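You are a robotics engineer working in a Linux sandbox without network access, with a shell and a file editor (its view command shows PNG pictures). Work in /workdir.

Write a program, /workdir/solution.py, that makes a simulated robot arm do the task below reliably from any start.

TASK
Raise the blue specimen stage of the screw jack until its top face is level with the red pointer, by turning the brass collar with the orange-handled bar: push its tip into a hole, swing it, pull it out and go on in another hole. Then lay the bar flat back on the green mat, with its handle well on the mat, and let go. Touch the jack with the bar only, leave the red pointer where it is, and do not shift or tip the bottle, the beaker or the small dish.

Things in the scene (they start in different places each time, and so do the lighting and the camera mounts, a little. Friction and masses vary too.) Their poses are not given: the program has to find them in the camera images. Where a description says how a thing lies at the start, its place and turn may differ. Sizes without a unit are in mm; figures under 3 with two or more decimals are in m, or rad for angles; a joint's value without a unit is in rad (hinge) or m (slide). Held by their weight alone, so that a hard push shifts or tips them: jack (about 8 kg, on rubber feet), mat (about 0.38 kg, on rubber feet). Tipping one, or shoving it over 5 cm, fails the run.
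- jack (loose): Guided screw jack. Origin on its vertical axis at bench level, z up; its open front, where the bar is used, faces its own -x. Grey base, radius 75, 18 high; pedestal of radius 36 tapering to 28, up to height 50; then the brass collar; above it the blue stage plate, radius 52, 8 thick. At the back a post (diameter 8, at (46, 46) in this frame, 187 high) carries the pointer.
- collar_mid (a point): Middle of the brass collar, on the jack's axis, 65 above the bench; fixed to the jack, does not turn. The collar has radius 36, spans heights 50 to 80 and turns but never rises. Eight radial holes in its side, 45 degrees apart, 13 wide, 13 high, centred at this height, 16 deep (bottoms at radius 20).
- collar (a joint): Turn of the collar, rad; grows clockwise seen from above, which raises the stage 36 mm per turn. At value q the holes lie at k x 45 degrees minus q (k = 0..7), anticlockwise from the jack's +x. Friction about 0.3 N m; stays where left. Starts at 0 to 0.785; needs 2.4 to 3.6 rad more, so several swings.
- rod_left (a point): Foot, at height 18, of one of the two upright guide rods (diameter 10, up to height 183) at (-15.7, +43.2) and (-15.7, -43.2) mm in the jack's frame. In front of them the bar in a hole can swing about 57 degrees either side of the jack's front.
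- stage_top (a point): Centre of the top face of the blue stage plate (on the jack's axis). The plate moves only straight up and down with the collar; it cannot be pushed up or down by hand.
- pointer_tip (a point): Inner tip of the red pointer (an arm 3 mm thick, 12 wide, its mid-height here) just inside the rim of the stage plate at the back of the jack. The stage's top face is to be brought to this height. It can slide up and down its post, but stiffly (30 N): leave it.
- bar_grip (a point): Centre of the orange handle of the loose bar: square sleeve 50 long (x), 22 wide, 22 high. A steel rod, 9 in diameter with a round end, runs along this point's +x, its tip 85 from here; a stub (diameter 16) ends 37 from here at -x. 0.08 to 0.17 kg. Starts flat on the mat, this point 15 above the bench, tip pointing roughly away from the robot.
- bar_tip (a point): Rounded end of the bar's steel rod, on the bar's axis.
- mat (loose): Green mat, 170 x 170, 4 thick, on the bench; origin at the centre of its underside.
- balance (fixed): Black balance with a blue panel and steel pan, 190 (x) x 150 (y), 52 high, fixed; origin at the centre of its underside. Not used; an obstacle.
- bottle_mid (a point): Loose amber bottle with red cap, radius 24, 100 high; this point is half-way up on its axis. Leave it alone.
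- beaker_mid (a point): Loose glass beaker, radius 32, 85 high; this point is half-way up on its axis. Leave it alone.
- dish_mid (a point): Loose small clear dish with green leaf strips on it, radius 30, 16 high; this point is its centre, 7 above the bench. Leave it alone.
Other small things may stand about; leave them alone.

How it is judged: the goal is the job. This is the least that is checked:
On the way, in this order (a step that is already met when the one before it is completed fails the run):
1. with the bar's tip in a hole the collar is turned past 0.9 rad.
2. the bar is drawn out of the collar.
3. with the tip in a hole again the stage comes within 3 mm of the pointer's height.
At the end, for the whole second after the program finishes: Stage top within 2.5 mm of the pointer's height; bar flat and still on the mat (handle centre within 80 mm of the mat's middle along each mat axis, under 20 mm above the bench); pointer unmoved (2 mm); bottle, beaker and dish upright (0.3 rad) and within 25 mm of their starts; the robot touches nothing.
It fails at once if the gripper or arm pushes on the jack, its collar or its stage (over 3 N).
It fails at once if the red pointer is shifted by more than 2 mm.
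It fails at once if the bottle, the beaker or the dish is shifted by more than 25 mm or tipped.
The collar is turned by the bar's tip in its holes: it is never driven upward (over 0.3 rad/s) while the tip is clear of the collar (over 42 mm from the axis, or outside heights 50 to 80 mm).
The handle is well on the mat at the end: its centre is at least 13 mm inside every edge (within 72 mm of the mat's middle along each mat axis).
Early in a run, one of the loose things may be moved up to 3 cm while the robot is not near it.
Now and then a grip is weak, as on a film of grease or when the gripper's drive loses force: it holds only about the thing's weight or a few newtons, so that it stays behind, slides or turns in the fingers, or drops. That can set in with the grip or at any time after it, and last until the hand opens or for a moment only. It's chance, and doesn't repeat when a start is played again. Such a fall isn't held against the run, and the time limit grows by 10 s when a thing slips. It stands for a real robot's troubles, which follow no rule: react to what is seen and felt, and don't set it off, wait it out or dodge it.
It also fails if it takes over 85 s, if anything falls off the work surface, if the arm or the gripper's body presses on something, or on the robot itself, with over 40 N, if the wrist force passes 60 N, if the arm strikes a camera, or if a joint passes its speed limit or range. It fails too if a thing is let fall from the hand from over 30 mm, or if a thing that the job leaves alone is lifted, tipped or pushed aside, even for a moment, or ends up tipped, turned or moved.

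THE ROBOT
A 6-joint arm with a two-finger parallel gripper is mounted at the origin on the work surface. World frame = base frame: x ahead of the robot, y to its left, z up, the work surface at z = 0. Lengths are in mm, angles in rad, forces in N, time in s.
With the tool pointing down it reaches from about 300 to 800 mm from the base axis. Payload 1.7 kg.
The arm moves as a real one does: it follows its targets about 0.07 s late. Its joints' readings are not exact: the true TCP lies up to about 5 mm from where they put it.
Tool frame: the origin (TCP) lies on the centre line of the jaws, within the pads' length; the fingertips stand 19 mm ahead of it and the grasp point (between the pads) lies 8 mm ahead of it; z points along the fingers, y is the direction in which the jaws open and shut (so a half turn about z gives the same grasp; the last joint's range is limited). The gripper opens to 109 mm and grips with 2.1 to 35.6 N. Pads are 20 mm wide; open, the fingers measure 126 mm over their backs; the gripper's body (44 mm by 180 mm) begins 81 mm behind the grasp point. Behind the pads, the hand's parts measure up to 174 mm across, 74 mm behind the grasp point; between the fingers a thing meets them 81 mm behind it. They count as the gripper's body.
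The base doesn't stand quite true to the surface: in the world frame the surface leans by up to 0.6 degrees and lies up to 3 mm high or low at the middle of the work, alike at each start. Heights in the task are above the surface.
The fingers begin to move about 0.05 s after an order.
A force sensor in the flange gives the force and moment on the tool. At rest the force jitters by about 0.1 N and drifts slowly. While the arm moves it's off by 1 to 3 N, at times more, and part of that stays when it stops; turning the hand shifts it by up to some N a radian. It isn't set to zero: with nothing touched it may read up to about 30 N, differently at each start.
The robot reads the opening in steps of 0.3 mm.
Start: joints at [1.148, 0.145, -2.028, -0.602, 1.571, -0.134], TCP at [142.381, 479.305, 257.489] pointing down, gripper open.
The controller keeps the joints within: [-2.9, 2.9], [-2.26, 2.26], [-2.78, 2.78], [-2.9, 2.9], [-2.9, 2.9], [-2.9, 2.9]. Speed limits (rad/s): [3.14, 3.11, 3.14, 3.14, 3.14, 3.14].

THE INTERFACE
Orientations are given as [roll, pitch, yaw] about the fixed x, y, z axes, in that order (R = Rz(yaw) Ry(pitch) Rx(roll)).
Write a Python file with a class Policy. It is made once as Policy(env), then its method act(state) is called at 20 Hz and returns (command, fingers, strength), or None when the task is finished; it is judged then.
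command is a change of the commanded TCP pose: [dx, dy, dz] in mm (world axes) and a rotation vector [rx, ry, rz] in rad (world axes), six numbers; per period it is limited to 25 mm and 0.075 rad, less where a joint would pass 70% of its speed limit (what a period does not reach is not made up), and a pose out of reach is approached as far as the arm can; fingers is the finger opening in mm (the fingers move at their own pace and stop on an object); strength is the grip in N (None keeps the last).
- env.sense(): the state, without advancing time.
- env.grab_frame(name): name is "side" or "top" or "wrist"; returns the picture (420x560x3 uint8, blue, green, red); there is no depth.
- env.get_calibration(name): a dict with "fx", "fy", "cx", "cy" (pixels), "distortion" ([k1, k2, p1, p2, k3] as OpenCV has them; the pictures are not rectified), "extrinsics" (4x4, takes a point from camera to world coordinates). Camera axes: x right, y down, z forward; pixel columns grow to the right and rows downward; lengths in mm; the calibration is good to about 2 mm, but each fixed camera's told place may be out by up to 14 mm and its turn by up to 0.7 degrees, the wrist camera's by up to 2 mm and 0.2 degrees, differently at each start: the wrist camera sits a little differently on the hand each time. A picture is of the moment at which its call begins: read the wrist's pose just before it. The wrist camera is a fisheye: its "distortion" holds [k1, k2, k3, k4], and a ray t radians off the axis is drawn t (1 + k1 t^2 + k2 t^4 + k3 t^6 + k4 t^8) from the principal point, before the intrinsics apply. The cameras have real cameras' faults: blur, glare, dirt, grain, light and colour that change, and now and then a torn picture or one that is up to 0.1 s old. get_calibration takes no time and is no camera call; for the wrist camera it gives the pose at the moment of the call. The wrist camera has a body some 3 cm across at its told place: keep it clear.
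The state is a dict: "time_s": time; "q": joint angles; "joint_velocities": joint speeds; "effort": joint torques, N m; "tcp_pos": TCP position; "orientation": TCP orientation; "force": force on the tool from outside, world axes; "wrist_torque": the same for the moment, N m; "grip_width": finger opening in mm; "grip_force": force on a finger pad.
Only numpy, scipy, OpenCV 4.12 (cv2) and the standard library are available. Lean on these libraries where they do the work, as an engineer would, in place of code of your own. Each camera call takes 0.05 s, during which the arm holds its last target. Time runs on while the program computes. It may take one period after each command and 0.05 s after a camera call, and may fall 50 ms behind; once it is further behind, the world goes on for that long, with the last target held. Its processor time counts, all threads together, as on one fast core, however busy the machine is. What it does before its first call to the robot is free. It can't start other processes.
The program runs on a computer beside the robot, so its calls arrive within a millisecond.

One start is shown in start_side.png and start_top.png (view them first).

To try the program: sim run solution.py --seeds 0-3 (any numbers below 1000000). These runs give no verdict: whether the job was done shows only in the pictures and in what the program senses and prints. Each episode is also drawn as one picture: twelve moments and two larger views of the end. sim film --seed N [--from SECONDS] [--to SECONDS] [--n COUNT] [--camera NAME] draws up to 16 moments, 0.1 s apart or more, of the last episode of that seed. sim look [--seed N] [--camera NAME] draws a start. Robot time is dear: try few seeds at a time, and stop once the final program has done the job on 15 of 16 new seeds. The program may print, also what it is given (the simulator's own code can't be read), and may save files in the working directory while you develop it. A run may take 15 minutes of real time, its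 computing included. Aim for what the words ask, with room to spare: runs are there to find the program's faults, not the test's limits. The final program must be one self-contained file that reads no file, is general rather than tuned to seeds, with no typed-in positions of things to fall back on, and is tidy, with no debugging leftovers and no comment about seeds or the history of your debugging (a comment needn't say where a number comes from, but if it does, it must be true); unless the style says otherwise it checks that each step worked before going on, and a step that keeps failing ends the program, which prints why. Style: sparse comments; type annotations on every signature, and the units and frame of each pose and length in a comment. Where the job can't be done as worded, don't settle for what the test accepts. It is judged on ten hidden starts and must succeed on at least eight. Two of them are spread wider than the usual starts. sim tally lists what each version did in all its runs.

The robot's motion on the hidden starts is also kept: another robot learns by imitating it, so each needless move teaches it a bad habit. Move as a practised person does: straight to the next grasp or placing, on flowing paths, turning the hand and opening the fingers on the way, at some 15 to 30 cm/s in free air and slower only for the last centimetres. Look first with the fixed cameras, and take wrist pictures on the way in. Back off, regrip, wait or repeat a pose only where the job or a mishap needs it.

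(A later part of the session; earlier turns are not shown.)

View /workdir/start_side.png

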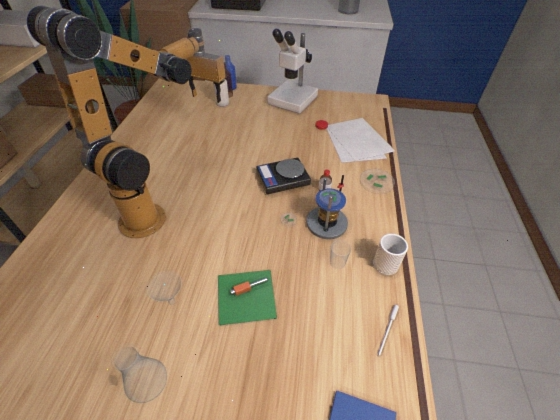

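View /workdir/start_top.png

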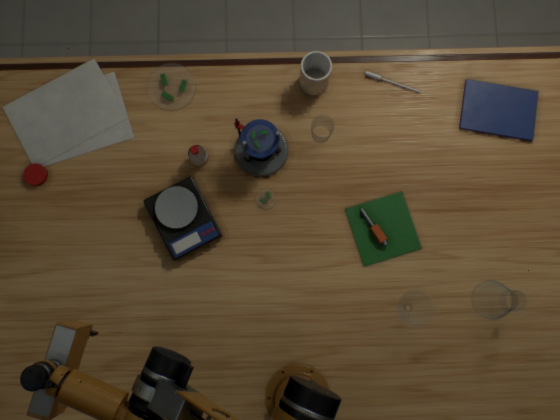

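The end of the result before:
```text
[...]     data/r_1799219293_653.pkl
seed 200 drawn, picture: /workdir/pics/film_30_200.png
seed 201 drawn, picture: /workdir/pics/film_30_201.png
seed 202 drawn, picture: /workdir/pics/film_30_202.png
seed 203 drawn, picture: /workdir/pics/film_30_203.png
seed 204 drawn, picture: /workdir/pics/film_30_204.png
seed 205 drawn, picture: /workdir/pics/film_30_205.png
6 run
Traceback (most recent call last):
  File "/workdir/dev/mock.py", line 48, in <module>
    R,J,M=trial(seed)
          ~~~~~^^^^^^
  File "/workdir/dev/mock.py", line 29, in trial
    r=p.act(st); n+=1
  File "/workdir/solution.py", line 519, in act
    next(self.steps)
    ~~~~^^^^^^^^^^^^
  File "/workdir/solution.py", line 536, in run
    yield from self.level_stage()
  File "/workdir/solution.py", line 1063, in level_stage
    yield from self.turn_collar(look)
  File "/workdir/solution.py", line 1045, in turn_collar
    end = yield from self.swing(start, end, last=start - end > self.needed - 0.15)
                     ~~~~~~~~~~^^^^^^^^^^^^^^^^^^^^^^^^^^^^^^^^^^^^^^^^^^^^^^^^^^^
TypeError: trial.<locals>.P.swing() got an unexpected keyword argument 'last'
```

```bash
cd /workdir && cat -n solution.py | sed -n 1,380p
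```

```bash
cd /workdir && cat -n solution.py | sed -n 381,740p
```

```bash
cd /workdir && cat -n solution.py | sed -n 741,1100p
```

```text
     1	"""Raise the screw jack's stage to its pointer with the loose bar, then lay the bar back on the mat.
     2	
     3	Lengths are in mm, angles in rad, forces in N and times in s; the frame is the world's unless named.
     4	Hand pose:   [x, y, z of the grasp point, yaw, tilt]; tilt leans the fingers towards the yaw heading.
     5	Object pose: [x, y, z, roll, pitch, yaw] of the middle of the mat's top, of the bar's handle or of the
     6	             collar. The jack's goes on with [stage top, pointer middle] as heights above its foot.
     7	Bearing:     angle about the jack's axis from its open front, anticlockwise seen from above.
     8	"""
     9	from __future__ import annotations
    10	
    11	from typing import Any, Callable, Generator, NamedTuple
    12	
    13	import cv2
    14	import numpy as np
    15	from scipy.ndimage import gaussian_filter1d
    16	from scipy.spatial.transform import Rotation
    17	
    18	Array = np.ndarray
    19	Steps = Generator[None, None, Any]  # yields once per control period
    20	Cylinder = tuple[float, float, float, float, float]  # upright: x, y, radius, bottom, top (mm, jack foot frame)
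    21	
    22	cv2.setNumThreads(1)
    23	
    24	DT = 0.05
    25	UP = np.array([0.0, 0.0, 1.0])
    26	
    27	# Arm links, mm
    28	SHOULDER_Z, UPPER_ARM, FOREARM, WRIST_SIDE, WRIST_LINK, TOOL_LINK = 270.7, 360.7, 290.8, 66.8, 203.8, 205.4
    29	GRASP_AHEAD = 8.0  # grasp point along tool z
    30	
    31	# Jack, mm in its own frame with z above its foot
    32	COLLAR_Z = 65.0
    33	STAGE_Z, POINTER_Z = 129.0, 147.0  # where the search for the two heights begins
    34	UPRIGHTS: list[Cylinder] = [(-15.7, 43.2, 5, 18, 183), (-15.7, -43.2, 5, 18, 183), (46, 46, 4, 18, 187)]
    35	LEAD = 36.0 / (2 * np.pi)  # mm of rise per rad
    36	HOLE_PITCH = np.pi / 4
    37	
    38	# Bar, mm in its own frame
    39	TIP = np.array([85.0, 0.0, 0.0])
    40	HANDLE_HALF = 11.0
    41	GRIP_AT = 8.0  # along the handle from its middle
    42	
    43	# Work at the collar
    44	TIP_IN, TIP_OUT = 23.5, 43.0  # tip's distance from the axis, mm
    45	SWING_START, SWING_END = np.radians(47), np.radians(-44)  # bearings of the hole in use
    46	BEARING_LIMIT = np.radians(51)  # the guide rods stop the bar at 57 degrees
    47	LAG, PRY_LAG = np.radians(6.5), np.radians(2.5)  # the driven hole trails the bar; more per mm of pried grip
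    48	# The pointer overhangs the plate, which meets its underside at a gap of 1.5 mm and would lift it from there.
    49	LEAST_GAP, LEVEL_GAP = 0.5, 1.8  # stage top below the pointer's middle, mm: never driven past, and counts as level
    50	WORK_TILT, LOOK_TILT = np.radians(18), np.radians(39)
    51	LOOK_ASIDE = 0.24  # the hand yaws this far left of the jack, so that the bar does not hide it
    52	LOOK_RADIUS, LOOK_Z = 160.0, 182.0  # grasp point from the jack's axis and above its foot, mm
    53	
    54	# Motion
    55	FAST, ACCEL = 270.0, 800.0  # mm/s, mm/s^2
    56	METRIC = np.array([1, 1, 1, 210.0, 210.0])  # mm per unit of each hand pose entry
    57	CARRY_Z = 150.0  # grasp point above the bench, clear of the bottle and the beaker
    58	OPEN, NARROW, GRIP = 52.0, 38.0, 35.6  # opening over the mat and among other things, mm; N
    59	
    60	# Weights on log (blue, green, red)
    61	BLUE, GREEN, RED = np.array([1.0, 0, -1]), np.array([-0.5, 1, -0.5]), np.array([0, -1.0, 1])
    62	LIGHT = np.full(3, 1 / 3)
    63	HAND_ROW = 325  # the gripper's body fills the wrist picture below this row
    64	
    65	
    66	class Failure(Exception):
    67	    """The job cannot go on."""
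    68	
    69	
    70	class Slip(Exception):
    71	    """The bar may no longer be held firmly or as it was gripped."""
    72	
    73	
    74	class Miss(Slip):
    75	    """The bar does not act on the collar as it should, however it looks."""
    76	
    77	
    78	# ---------------------------------------------------------------- geometry
    79	
    80	def wrap(angle: Any, period: float = 2 * np.pi) -> Any:
    81	    return (angle + period / 2) % period - period / 2
    82	
    83	
    84	def heading(angle: Any) -> Array:
    85	    return np.stack([np.cos(angle), np.sin(angle), np.zeros_like(angle)], -1)
    86	
    87	
    88	def turn(angle: float) -> Array:
    89	    return np.array([heading(angle), heading(angle + np.pi / 2), UP]).T
    90	
    91	
    92	def attitude(pose: Array) -> Array:
    93	    return Rotation.from_euler("xyz", pose[3:6]).as_matrix()
    94	
    95	
    96	def tool_axes(hand: Array) -> Array:
    97	    ahead, c, s = heading(hand[3]), np.cos(hand[4]), np.sin(hand[4])
    98	    return np.array([c * ahead + s * UP, heading(hand[3] - np.pi / 2), s * ahead - c * UP]).T
    99	
   100	
   101	def ease(u: float) -> float:
   102	    u = min(max(u, 0.0), 1.0)
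   103	    return u * u * (3 - 2 * u)
   104	
   105	
   106	def solve_arm(hand: Array) -> tuple[Array, float]:
   107	    """Joint angles for a hand pose, and the room (mm) left before the arm folds onto itself."""
   108	    x_axis, _, z_axis = tool_axes(hand).T
   109	    centre = hand[:3] - (TOOL_LINK + GRASP_AHEAD) * z_axis
   110	    q1 = np.arctan2(centre[1], centre[0]) - np.arcsin(min(WRIST_SIDE / np.hypot(*centre[:2]), 1.0))
   111	    out, side = heading(q1), heading(q1 + np.pi / 2)
   112	    lean = np.arctan2(z_axis @ out, -z_axis[2])
   113	    link = np.cos(lean) * out + np.sin(lean) * UP
   114	    wrist = centre - WRIST_LINK * link
   115	    r, z = wrist @ out, wrist[2] - SHOULDER_Z
   116	    span = np.hypot(r, z)
   117	    elbow = np.arccos(np.clip((span**2 - UPPER_ARM**2 - FOREARM**2) / (2 * UPPER_ARM * FOREARM), -1, 1))
   118	    q2 = np.arctan2(r, z) - np.arctan2(FOREARM * np.sin(elbow), UPPER_ARM + FOREARM * np.cos(elbow))
   119	    q5 = np.pi / 2 + np.arcsin(z_axis @ side)
   120	    q6 = np.arctan2(np.cross(link, x_axis) @ z_axis, link @ x_axis)
   121	    return np.array([q1, q2, -elbow, np.pi / 2 - lean - q2 - elbow, q5, q6]), min(r - 125, span - 143)
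   122	
   123	
   124	def within_reach(pose_at: Callable[[float], Array], tilt: float, spare: float = 0.0) -> Array:
   125	    """The hand pose with the most tilt, up to the one asked for, that the arm has room for."""
   126	    for _ in range(20):
   127	        short = spare - solve_arm(pose_at(tilt))[1]
   128	        if short < 0.1 or tilt < -0.4:
   129	            break
   130	        tilt -= short / 250
   131	    return pose_at(tilt)
   132	
   133	
   134	def reachable(hand: Array, spare: float = 0.0) -> Array:
   135	    return within_reach(lambda tilt: np.r_[hand[:4], tilt], hand[4], spare)
   136	
   137	
   138	def jack_clearance(hand: Array, jack: Array) -> float:
   139	    """Least distance (mm) from the fingers, the gripper's body and the wrist camera to the jack."""
   140	    body = [(x, y, z, 0) for x in (-22, 22) for y in np.linspace(-90, 90, 9) for z in (-74, -140)]
   141	    fingers = [(x, y, z, 0) for x in (-10, 10) for y in (-36, 0, 36) for z in (11, -35)]
   142	    parts = np.array(body + fingers + [(65, 25, -151, 18)])  # from the grasp point in tool axes, and a radius
   143	    local = (parts[:, :3] @ tool_axes(hand).T + hand[:3] - jack[:3]) @ turn(jack[5]) + COLLAR_Z * UP
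   144	    cx, cy, radius, _, top = np.array([(0, 0, 75, 0, 18), (0, 0, 52, 0, 165), (46, 46, 12, 0, 187)] + UPRIGHTS).T
   145	    aside = np.hypot(local[:, :1] - cx, local[:, 1:2] - cy) - radius
   146	    return float((np.maximum(aside, local[:, 2:] - top) - parts[:, 3:]).min())
   147	
   148	
   149	# ---------------------------------------------------------------- pictures
   150	
   151	class Shot:
   152	    """A picture and the pose of the camera that took it."""
   153	
   154	    def __init__(self, image: Array, calibration: dict[str, Any], fisheye: bool) -> None:
   155	        self.soft = cv2.GaussianBlur(image.astype(np.float32), (0, 0), 0.8)
   156	        self.fisheye = fisheye
   157	        self.focal = np.array([calibration["fx"], calibration["fy"]])
   158	        self.centre = np.array([calibration["cx"], calibration["cy"]])
   159	        k = np.asarray(calibration["distortion"], float)
   160	        self.radial = np.r_[k[::-1] if fisheye else k[[4, 1, 0]], 1.0]
   161	        pose = np.asarray(calibration["extrinsics"], float)
   162	        self.axes, self.eye = pose[:3, :3], pose[:3, 3]
   163	
   164	    def project(self, points: Array) -> Array:
   165	        ray = (points - self.eye) @ self.axes
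   166	        off_axis = np.hypot(ray[..., 0], ray[..., 1]) + 1e-9
   167	        t = np.arctan2(off_axis, ray[..., 2]) if self.fisheye else off_axis / ray[..., 2]
   168	        return ray[..., :2] * (t * np.polyval(self.radial, t * t) / off_axis)[..., None] * self.focal + self.centre
   169	
   170	    def in_view(self, pixels: Array) -> Array:
   171	        rows, cols = self.soft.shape[:2]
   172	        return ((pixels > 3) & (pixels < [cols - 4, HAND_ROW if self.fisheye else rows - 4])).all(-1)
   173	
   174	    def colours(self, pixels: Array) -> Array:
   175	        return cv2.remap(self.soft, pixels.astype(np.float32), None, cv2.INTER_LINEAR, borderMode=cv2.BORDER_REPLICATE)
   176	
   177	    def hue(self, points: Array, weights: Array) -> Array:
   178	        """Weighted log colour at a grid of world points; those out of view get the median."""
   179	        pixels = self.project(points)
   180	        value, seen = np.log(self.colours(pixels) + 6) @ weights.astype(np.float32), self.in_view(pixels)
   181	        return np.where(seen, value, np.median(value[seen]) if seen.any() else 0).astype(np.float32)
   182	
   183	
   184	def level_grid(centre: Array, half: float, step: float) -> Array:
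   185	    ticks = np.arange(-(half // step), half // step + 1) * step
   186	    return centre + np.stack(np.broadcast_arrays(ticks[None, :], ticks[:, None], 0.0), -1)
   187	
   188	
   189	def contrast(plan: Array, inside: Array, outside: Array) -> Array:
   190	    return cv2.filter2D(plan, -1, (inside / inside.sum() - outside / outside.sum()).astype(np.float32))
   191	
   192	
   193	def find_mat(shot: Shot, centre: Array, half: float) -> Array | None:
   194	    """Rough pose of the mat, searched within half (mm) of centre and at its height."""
   195	    grid = level_grid(centre, half, 5)
   196	    green = shot.hue(grid, GREEN)
   197	    mask = green > (cv2.blur(green, (12, 12)).max() + np.percentile(green, 30)) / 2
   198	    count, labels, stats, _ = cv2.connectedComponentsWithStats(mask.astype(np.uint8))
   199	    if count < 2:
   200	        return None
   201	    blob = grid[labels == 1 + np.argmax(stats[1:, cv2.CC_STAT_AREA])]
   202	    (x, y), size, angle = cv2.minAreaRect(blob[:, :2].astype(np.float32))
   203	    return np.array([x, y, centre[2], 0, 0, np.radians(angle)]) if 140 < min(size) and max(size) < 200 else None
   204	
   205	
   206	def rod_contrast(shot: Shot, handle: Array, yaw: float) -> float:
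   207	    """How much a rod-wide strip leading from the handle along yaw differs in hue from both its flanks."""
   208	    along, across = np.meshgrid(np.arange(40.0, 76.0, 3), np.arange(-18.0, 19.0, 3))
   209	    points = handle + along[..., None] * heading(yaw) + across[..., None] * heading(yaw + np.pi / 2)
   210	    profile = np.stack([shot.hue(points, weights).mean(1) for weights in (BLUE, GREEN)], 1)
   211	    left, right = profile[3:-3] - profile[:-6], profile[3:-3] - profile[6:]
   212	    return float((left * right).sum(1).max())
   213	
   214	
   215	def find_handles(shot: Shot, centre: Array, half: float, count: int) -> list[Array]:
   216	    """Rough poses of the likeliest orange handles within half (mm) of centre; yaws may be a half turn out."""
   217	    step = 3.0
   218	    grid, patch = level_grid(centre, half, step), level_grid(np.zeros(3), 36, step)
   219	    red, yaws, scores = shot.hue(grid, RED), np.arange(-9, 9) * np.pi / 18, []
   220	    red = np.maximum(red, np.median(red))  # green is no better a background than the bench
   221	    for yaw in yaws:
   222	        outside = (np.abs(patch @ turn(yaw))[..., :2] - [25, 12]).max(-1)
   223	        scores.append(contrast(red, outside < 0, (outside > 1) & (outside < 9)))
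   224	    best, which, found = np.max(scores, 0), np.argmax(scores, 0), []
   225	    for _ in range(count):
   226	        _, peak, _, (col, row) = cv2.minMaxLoc(best)
   227	        if peak > 0.12:
   228	            found.append(np.r_[grid[row, col], 0, 0, yaws[which[row, col]]])
   229	        cv2.circle(best, (col, row), 10, 0, -1)
   230	    return found
   231	
   232	
   233	def find_jack(shot: Shot, guess: Array, half: float) -> Array | None:
   234	    """Rough jack pose from the stage's blue rim and the red pointer, within half (mm) of guess."""
   235	    step = 3.0 if shot.fisheye else 5.0
   236	    grid = level_grid(guess[:3] + (guess[6] - COLLAR_Z) * UP, half, step)
   237	    patch = level_grid(np.zeros(3), 66, step)
   238	    radius, angle = np.hypot(patch[..., 0], patch[..., 1]), np.arctan2(patch[..., 1], patch[..., 0])
   239	    blue, rims = shot.hue(grid, BLUE), []
   240	    for quarter in np.arange(4) * np.pi / 2:
   241	        sector = np.abs(wrap(angle - quarter)) < np.pi / 4
   242	        rims.append(contrast(blue, sector & (radius > 40) & (radius < 52), sector & (radius > 54) & (radius < 66)))
   243	    _, peak, _, (col, row) = cv2.minMaxLoc(np.min(rims, 0) + np.mean(rims, 0))
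   244	    if peak < 0.25:
   245	        return None
   246	    yaws = guess[5] + np.radians(np.arange(-60.0, 61.0))
   247	    ring = heading(yaws + np.pi / 4)[:, None] * np.arange(54, 72, 2.0)[:, None] + (guess[7] - guess[6]) * UP
   248	    red = gaussian_filter1d(shot.hue(grid[row, col] + ring, RED - GREEN).mean(1), 3)
   249	    red = (red - np.median(red)) * np.exp(-0.5 * ((yaws - guess[5]) / 0.6) ** 2)
   250	    yaw = yaws[red.argmax()] if red.max() > 0.12 else guess[5]
   251	    return np.r_[grid[row, col, :2], guess[2], 0, 0, yaw, guess[6:]]
   252	
   253	
   254	# ---------------------------------------------------------------- outline fitting
   255	
   256	class Edge(NamedTuple):
   257	    """Points of an outline in the object's frame (mm), running anticlockwise as the camera sees it."""
   258	    points: Array
   259	    tangents: Array
   260	    hue: Array | None  # falls outwards across the edge; None for any change of colour
   261	    lift: int | None = None  # pose entry that raises these points
   262	
   263	
   264	class Fit(NamedTuple):
   265	    pose: Array
   266	    hits: dict[str, int]  # per edge, points that met an edge in the picture
   267	    share: dict[str, float]  # the same as a share of those in view
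   268	
   269	
   270	Outline = Callable[[Array, Array], dict[str, Edge]]  # (object pose, camera place in the object's frame)
   271	
   272	
   273	def circle(radius: float, count: int) -> tuple[Array, Array]:
   274	    normals = heading(np.arange(count) * 2 * np.pi / count)
   275	    return radius * normals, normals
   276	
   277	
   278	def rectangle(length: float, width: float, step: float) -> tuple[Array, Array]:
   279	    points, normals = [], []
   280	    for k, (depth, span) in enumerate([(length, width), (width, length)] * 2):
   281	        normal, along = heading(k * np.pi / 2), np.linspace(1.5 - span / 2, span / 2 - 1.5, int(span / step) + 1)
   282	        points.append(normal * depth / 2 + along[:, None] * heading((k + 1) * np.pi / 2))
   283	        normals.append(np.tile(normal, (len(along), 1)))
   284	    return np.vstack(points), np.vstack(normals)
   285	
   286	
   287	def prism(points: Array, normals: Array, bottom: float, top: float, eye: Array) -> tuple[Array, Array, Array]:
   288	    """Silhouette of an upright prism from above: points, tangents, and which are on the near side."""
   289	    near = ((eye - points) * normals).sum(1) > 0
   290	    return points + np.where(near, bottom, top)[:, None] * UP, normals @ turn(np.pi / 2).T, near
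   291	
   292	
   293	def hidden(points: Array, eye: Array, cylinders: list[Cylinder]) -> Array:
   294	    cx, cy, radius, bottom, top = np.array(cylinders, float).T[:, :, None]
   295	    (x, y, z), (dx, dy, dz) = points.T, (eye - points).T
   296	    enter, leave = np.clip((bottom - z) / dz, 0, 1), np.clip((top - z) / dz, 0, 1)
   297	    t = np.clip(((cx - x) * dx + (cy - y) * dy) / (dx * dx + dy * dy), enter, leave)
   298	    return ((leave > enter) & (np.hypot(cx - x - t * dx, cy - y - t * dy) < radius)).any(0)
   299	
   300	
   301	def pointer_plan() -> tuple[Array, Array]:
   302	    """Outline of the pointer's clamp plate and arm in the jack's frame (mm), with its normals."""
   303	    post, diagonal = np.array([46.0, 46.0, 0.0]), turn(np.pi / 4)
   304	    plate, plate_normals = rectangle(16, 16, 2)
   305	    arm, arm_normals = rectangle(18, 12, 2)
   306	    arm = arm - [9, 0, 0]
   307	    along, across, _ = (plate @ diagonal).T
   308	    keep = np.r_[(along > 0) | (np.abs(across) > 7.5), np.abs(arm @ diagonal.T).max(1) > 9]
   309	    return (np.vstack([plate, arm @ diagonal.T]) + post)[keep], np.vstack([plate_normals, arm_normals @ diagonal.T])[keep]
   310	
   311	
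   312	POINTER_PLAN, MAT_PLAN = pointer_plan(), rectangle(170, 170, 6)
   313	
   314	
   315	def jack_outline(pose: Array, eye: Array) -> dict[str, Edge]:
   316	    stage_z, pointer_z = pose[6:]
   317	    eye = eye + COLLAR_Z * UP
   318	    uprights = [(x, y, r + 1.5, bottom, top + 1) for x, y, r, bottom, top in UPRIGHTS]
   319	    stage, collar = (0, 0, 53.5, stage_z - 9, stage_z + 1), (0, 0, 37.5, 50, 80)
   320	    pointer, sample = (42, 42, 17, pointer_z - 2, pointer_z + 2), (0, 0, 39, stage_z, stage_z + 13)
   321	
   322	    def edge(points: Array, tangents: Array, keep: Any, cover: list[Cylinder], hue: Array | None,
   323	             lift: int | None = None) -> Edge:
   324	        keep = keep & ~hidden(points, eye, cover)
   325	        return Edge(points[keep] - COLLAR_Z * UP, tangents[keep], hue, lift)
   326	
   327	    edges = {}
   328	    if eye[2] - stage_z > 140:  # from closer by, the stage's upper and lower rims are easily confused
   329	        points, tangents, _ = prism(*circle(51.7, 90), stage_z - 8, stage_z, eye)
   330	        edges["stage"] = edge(points, tangents, True, uprights + [pointer, sample], BLUE, 6)
   331	        points, tangents, _ = prism(*POINTER_PLAN, pointer_z - 1.5, pointer_z + 1.5, eye)
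   332	        edges["pointer"] = edge(points, tangents, True, uprights[:2] + [(46, 46, 5.5, pointer_z + 1.5, 187)], RED, 7)
   333	    points, tangents, near = prism(*circle(74.4, 90), 17, 17, eye)
   334	    edges["base"] = edge(points, tangents, ~near, uprights + [stage, (0, 0, 37.5, 18, 80)], BLUE)
   335	    edges["collar"] = edge(*prism(*circle(35.7, 72), 50, 50, eye), uprights + [stage], LIGHT)
   336	    feet = [(x, y, r + 4, bottom, top) for x, y, r, bottom, top in UPRIGHTS]
   337	    edges["pedestal"] = edge(*prism(*circle(35.7, 72), 18, 18, eye), feet + [stage, collar], -LIGHT)
   338	    for i, (x, y, radius, _, top) in enumerate(UPRIGHTS):
   339	        foot, z = np.array([x, y, 0.0]), np.arange(28, top - 2, 5.0)
   340	        z = z[(np.abs(z - stage_z + 4) > 8) & (np.abs(z - pointer_z) > 10 * (i == 2))]
   341	        side = radius * heading(np.arctan2(*(eye - foot)[1::-1]) + np.pi / 2)
   342	        rim, normals = circle(radius, 12)
   343	        rim, tangents, near = prism(rim + foot, normals, top, top, eye)
   344	        points = np.vstack([foot + side + z[:, None] * UP, foot - side + z[:, None] * UP, rim[~near]])
   345	        tangents = np.vstack([np.tile(UP, (2 * len(z), 1)), tangents[~near]])
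   346	        cover = uprights[:i] + uprights[i + 1:] + [stage, collar, pointer]
   347	        edges[f"upright{i}"] = edge(points, tangents, True, cover, None)
   348	    return edges
   349	
   350	
   351	def mat_outline(pose: Array, eye: Array) -> dict[str, Edge]:
   352	    points, tangents, _ = prism(*MAT_PLAN, -2, 0, eye)
   353	    return {"mat": Edge(points, tangents, GREEN)}
   354	
   355	
   356	def bar_outline(pose: Array, eye: Array) -> dict[str, Edge]:
   357	    points, tangents, _ = prism(*rectangle(49.6, 21.6, 2.5), -10.6, 10.6, eye)
   358	    free = (np.abs(points[:, 0]) < 24) | (np.abs(points[:, 1]) > 8) | ((points[:, 0] > 0) & (points[:, 2] > 0))
   359	    along, end = np.array([1.0, 0, 0]), TIP - [4.5, 0, 0]
   360	    side = np.cross(eye, along)
   361	    side /= np.linalg.norm(side)
   362	    ahead = np.cross(side, eye - end)
   363	    ahead /= np.linalg.norm(ahead)
   364	    axis = np.arange(32.0, 81.0, 3.0)[:, None] * along
   365	    c, s, _ = heading(np.linspace(-1.1, 1.1, 9)).T[:, :, None]
   366	    return {"handle": Edge(points[free], tangents[free], RED),
   367	            "rod": Edge(np.vstack([axis + 4.5 * side, axis - 4.5 * side]), np.tile(along, (2 * len(axis), 1)), None),
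   368	            "tip": Edge(end + 4.5 * (c * ahead + s * side), c * side - s * ahead, None)}
   369	
   370	
   371	def held_outline(pose: Array, eye: Array) -> dict[str, Edge]:
   372	    """The part of the bar that shows ahead of the fingers."""
   373	    plan, normals = rectangle(49.6, 21.6, 1.2)
   374	    points, tangents, near = prism(plan, normals, -10.6, 10.6, eye)
   375	    free = (normals[:, 0] > 0.5) & ~(near & (np.abs(points[:, 1]) < 6.5))
   376	    return bar_outline(pose, eye) | {"handle": Edge(points[free], tangents[free], RED)}
   377	
   378	
   379	def trace(shot: Shot, pixels: Array, normals: Array, hue: Array | None, reach: float) -> tuple[Array, Array]:
   380	    """Offset (px) along each normal to the best edge within reach, and whether there is a clear one."""
```

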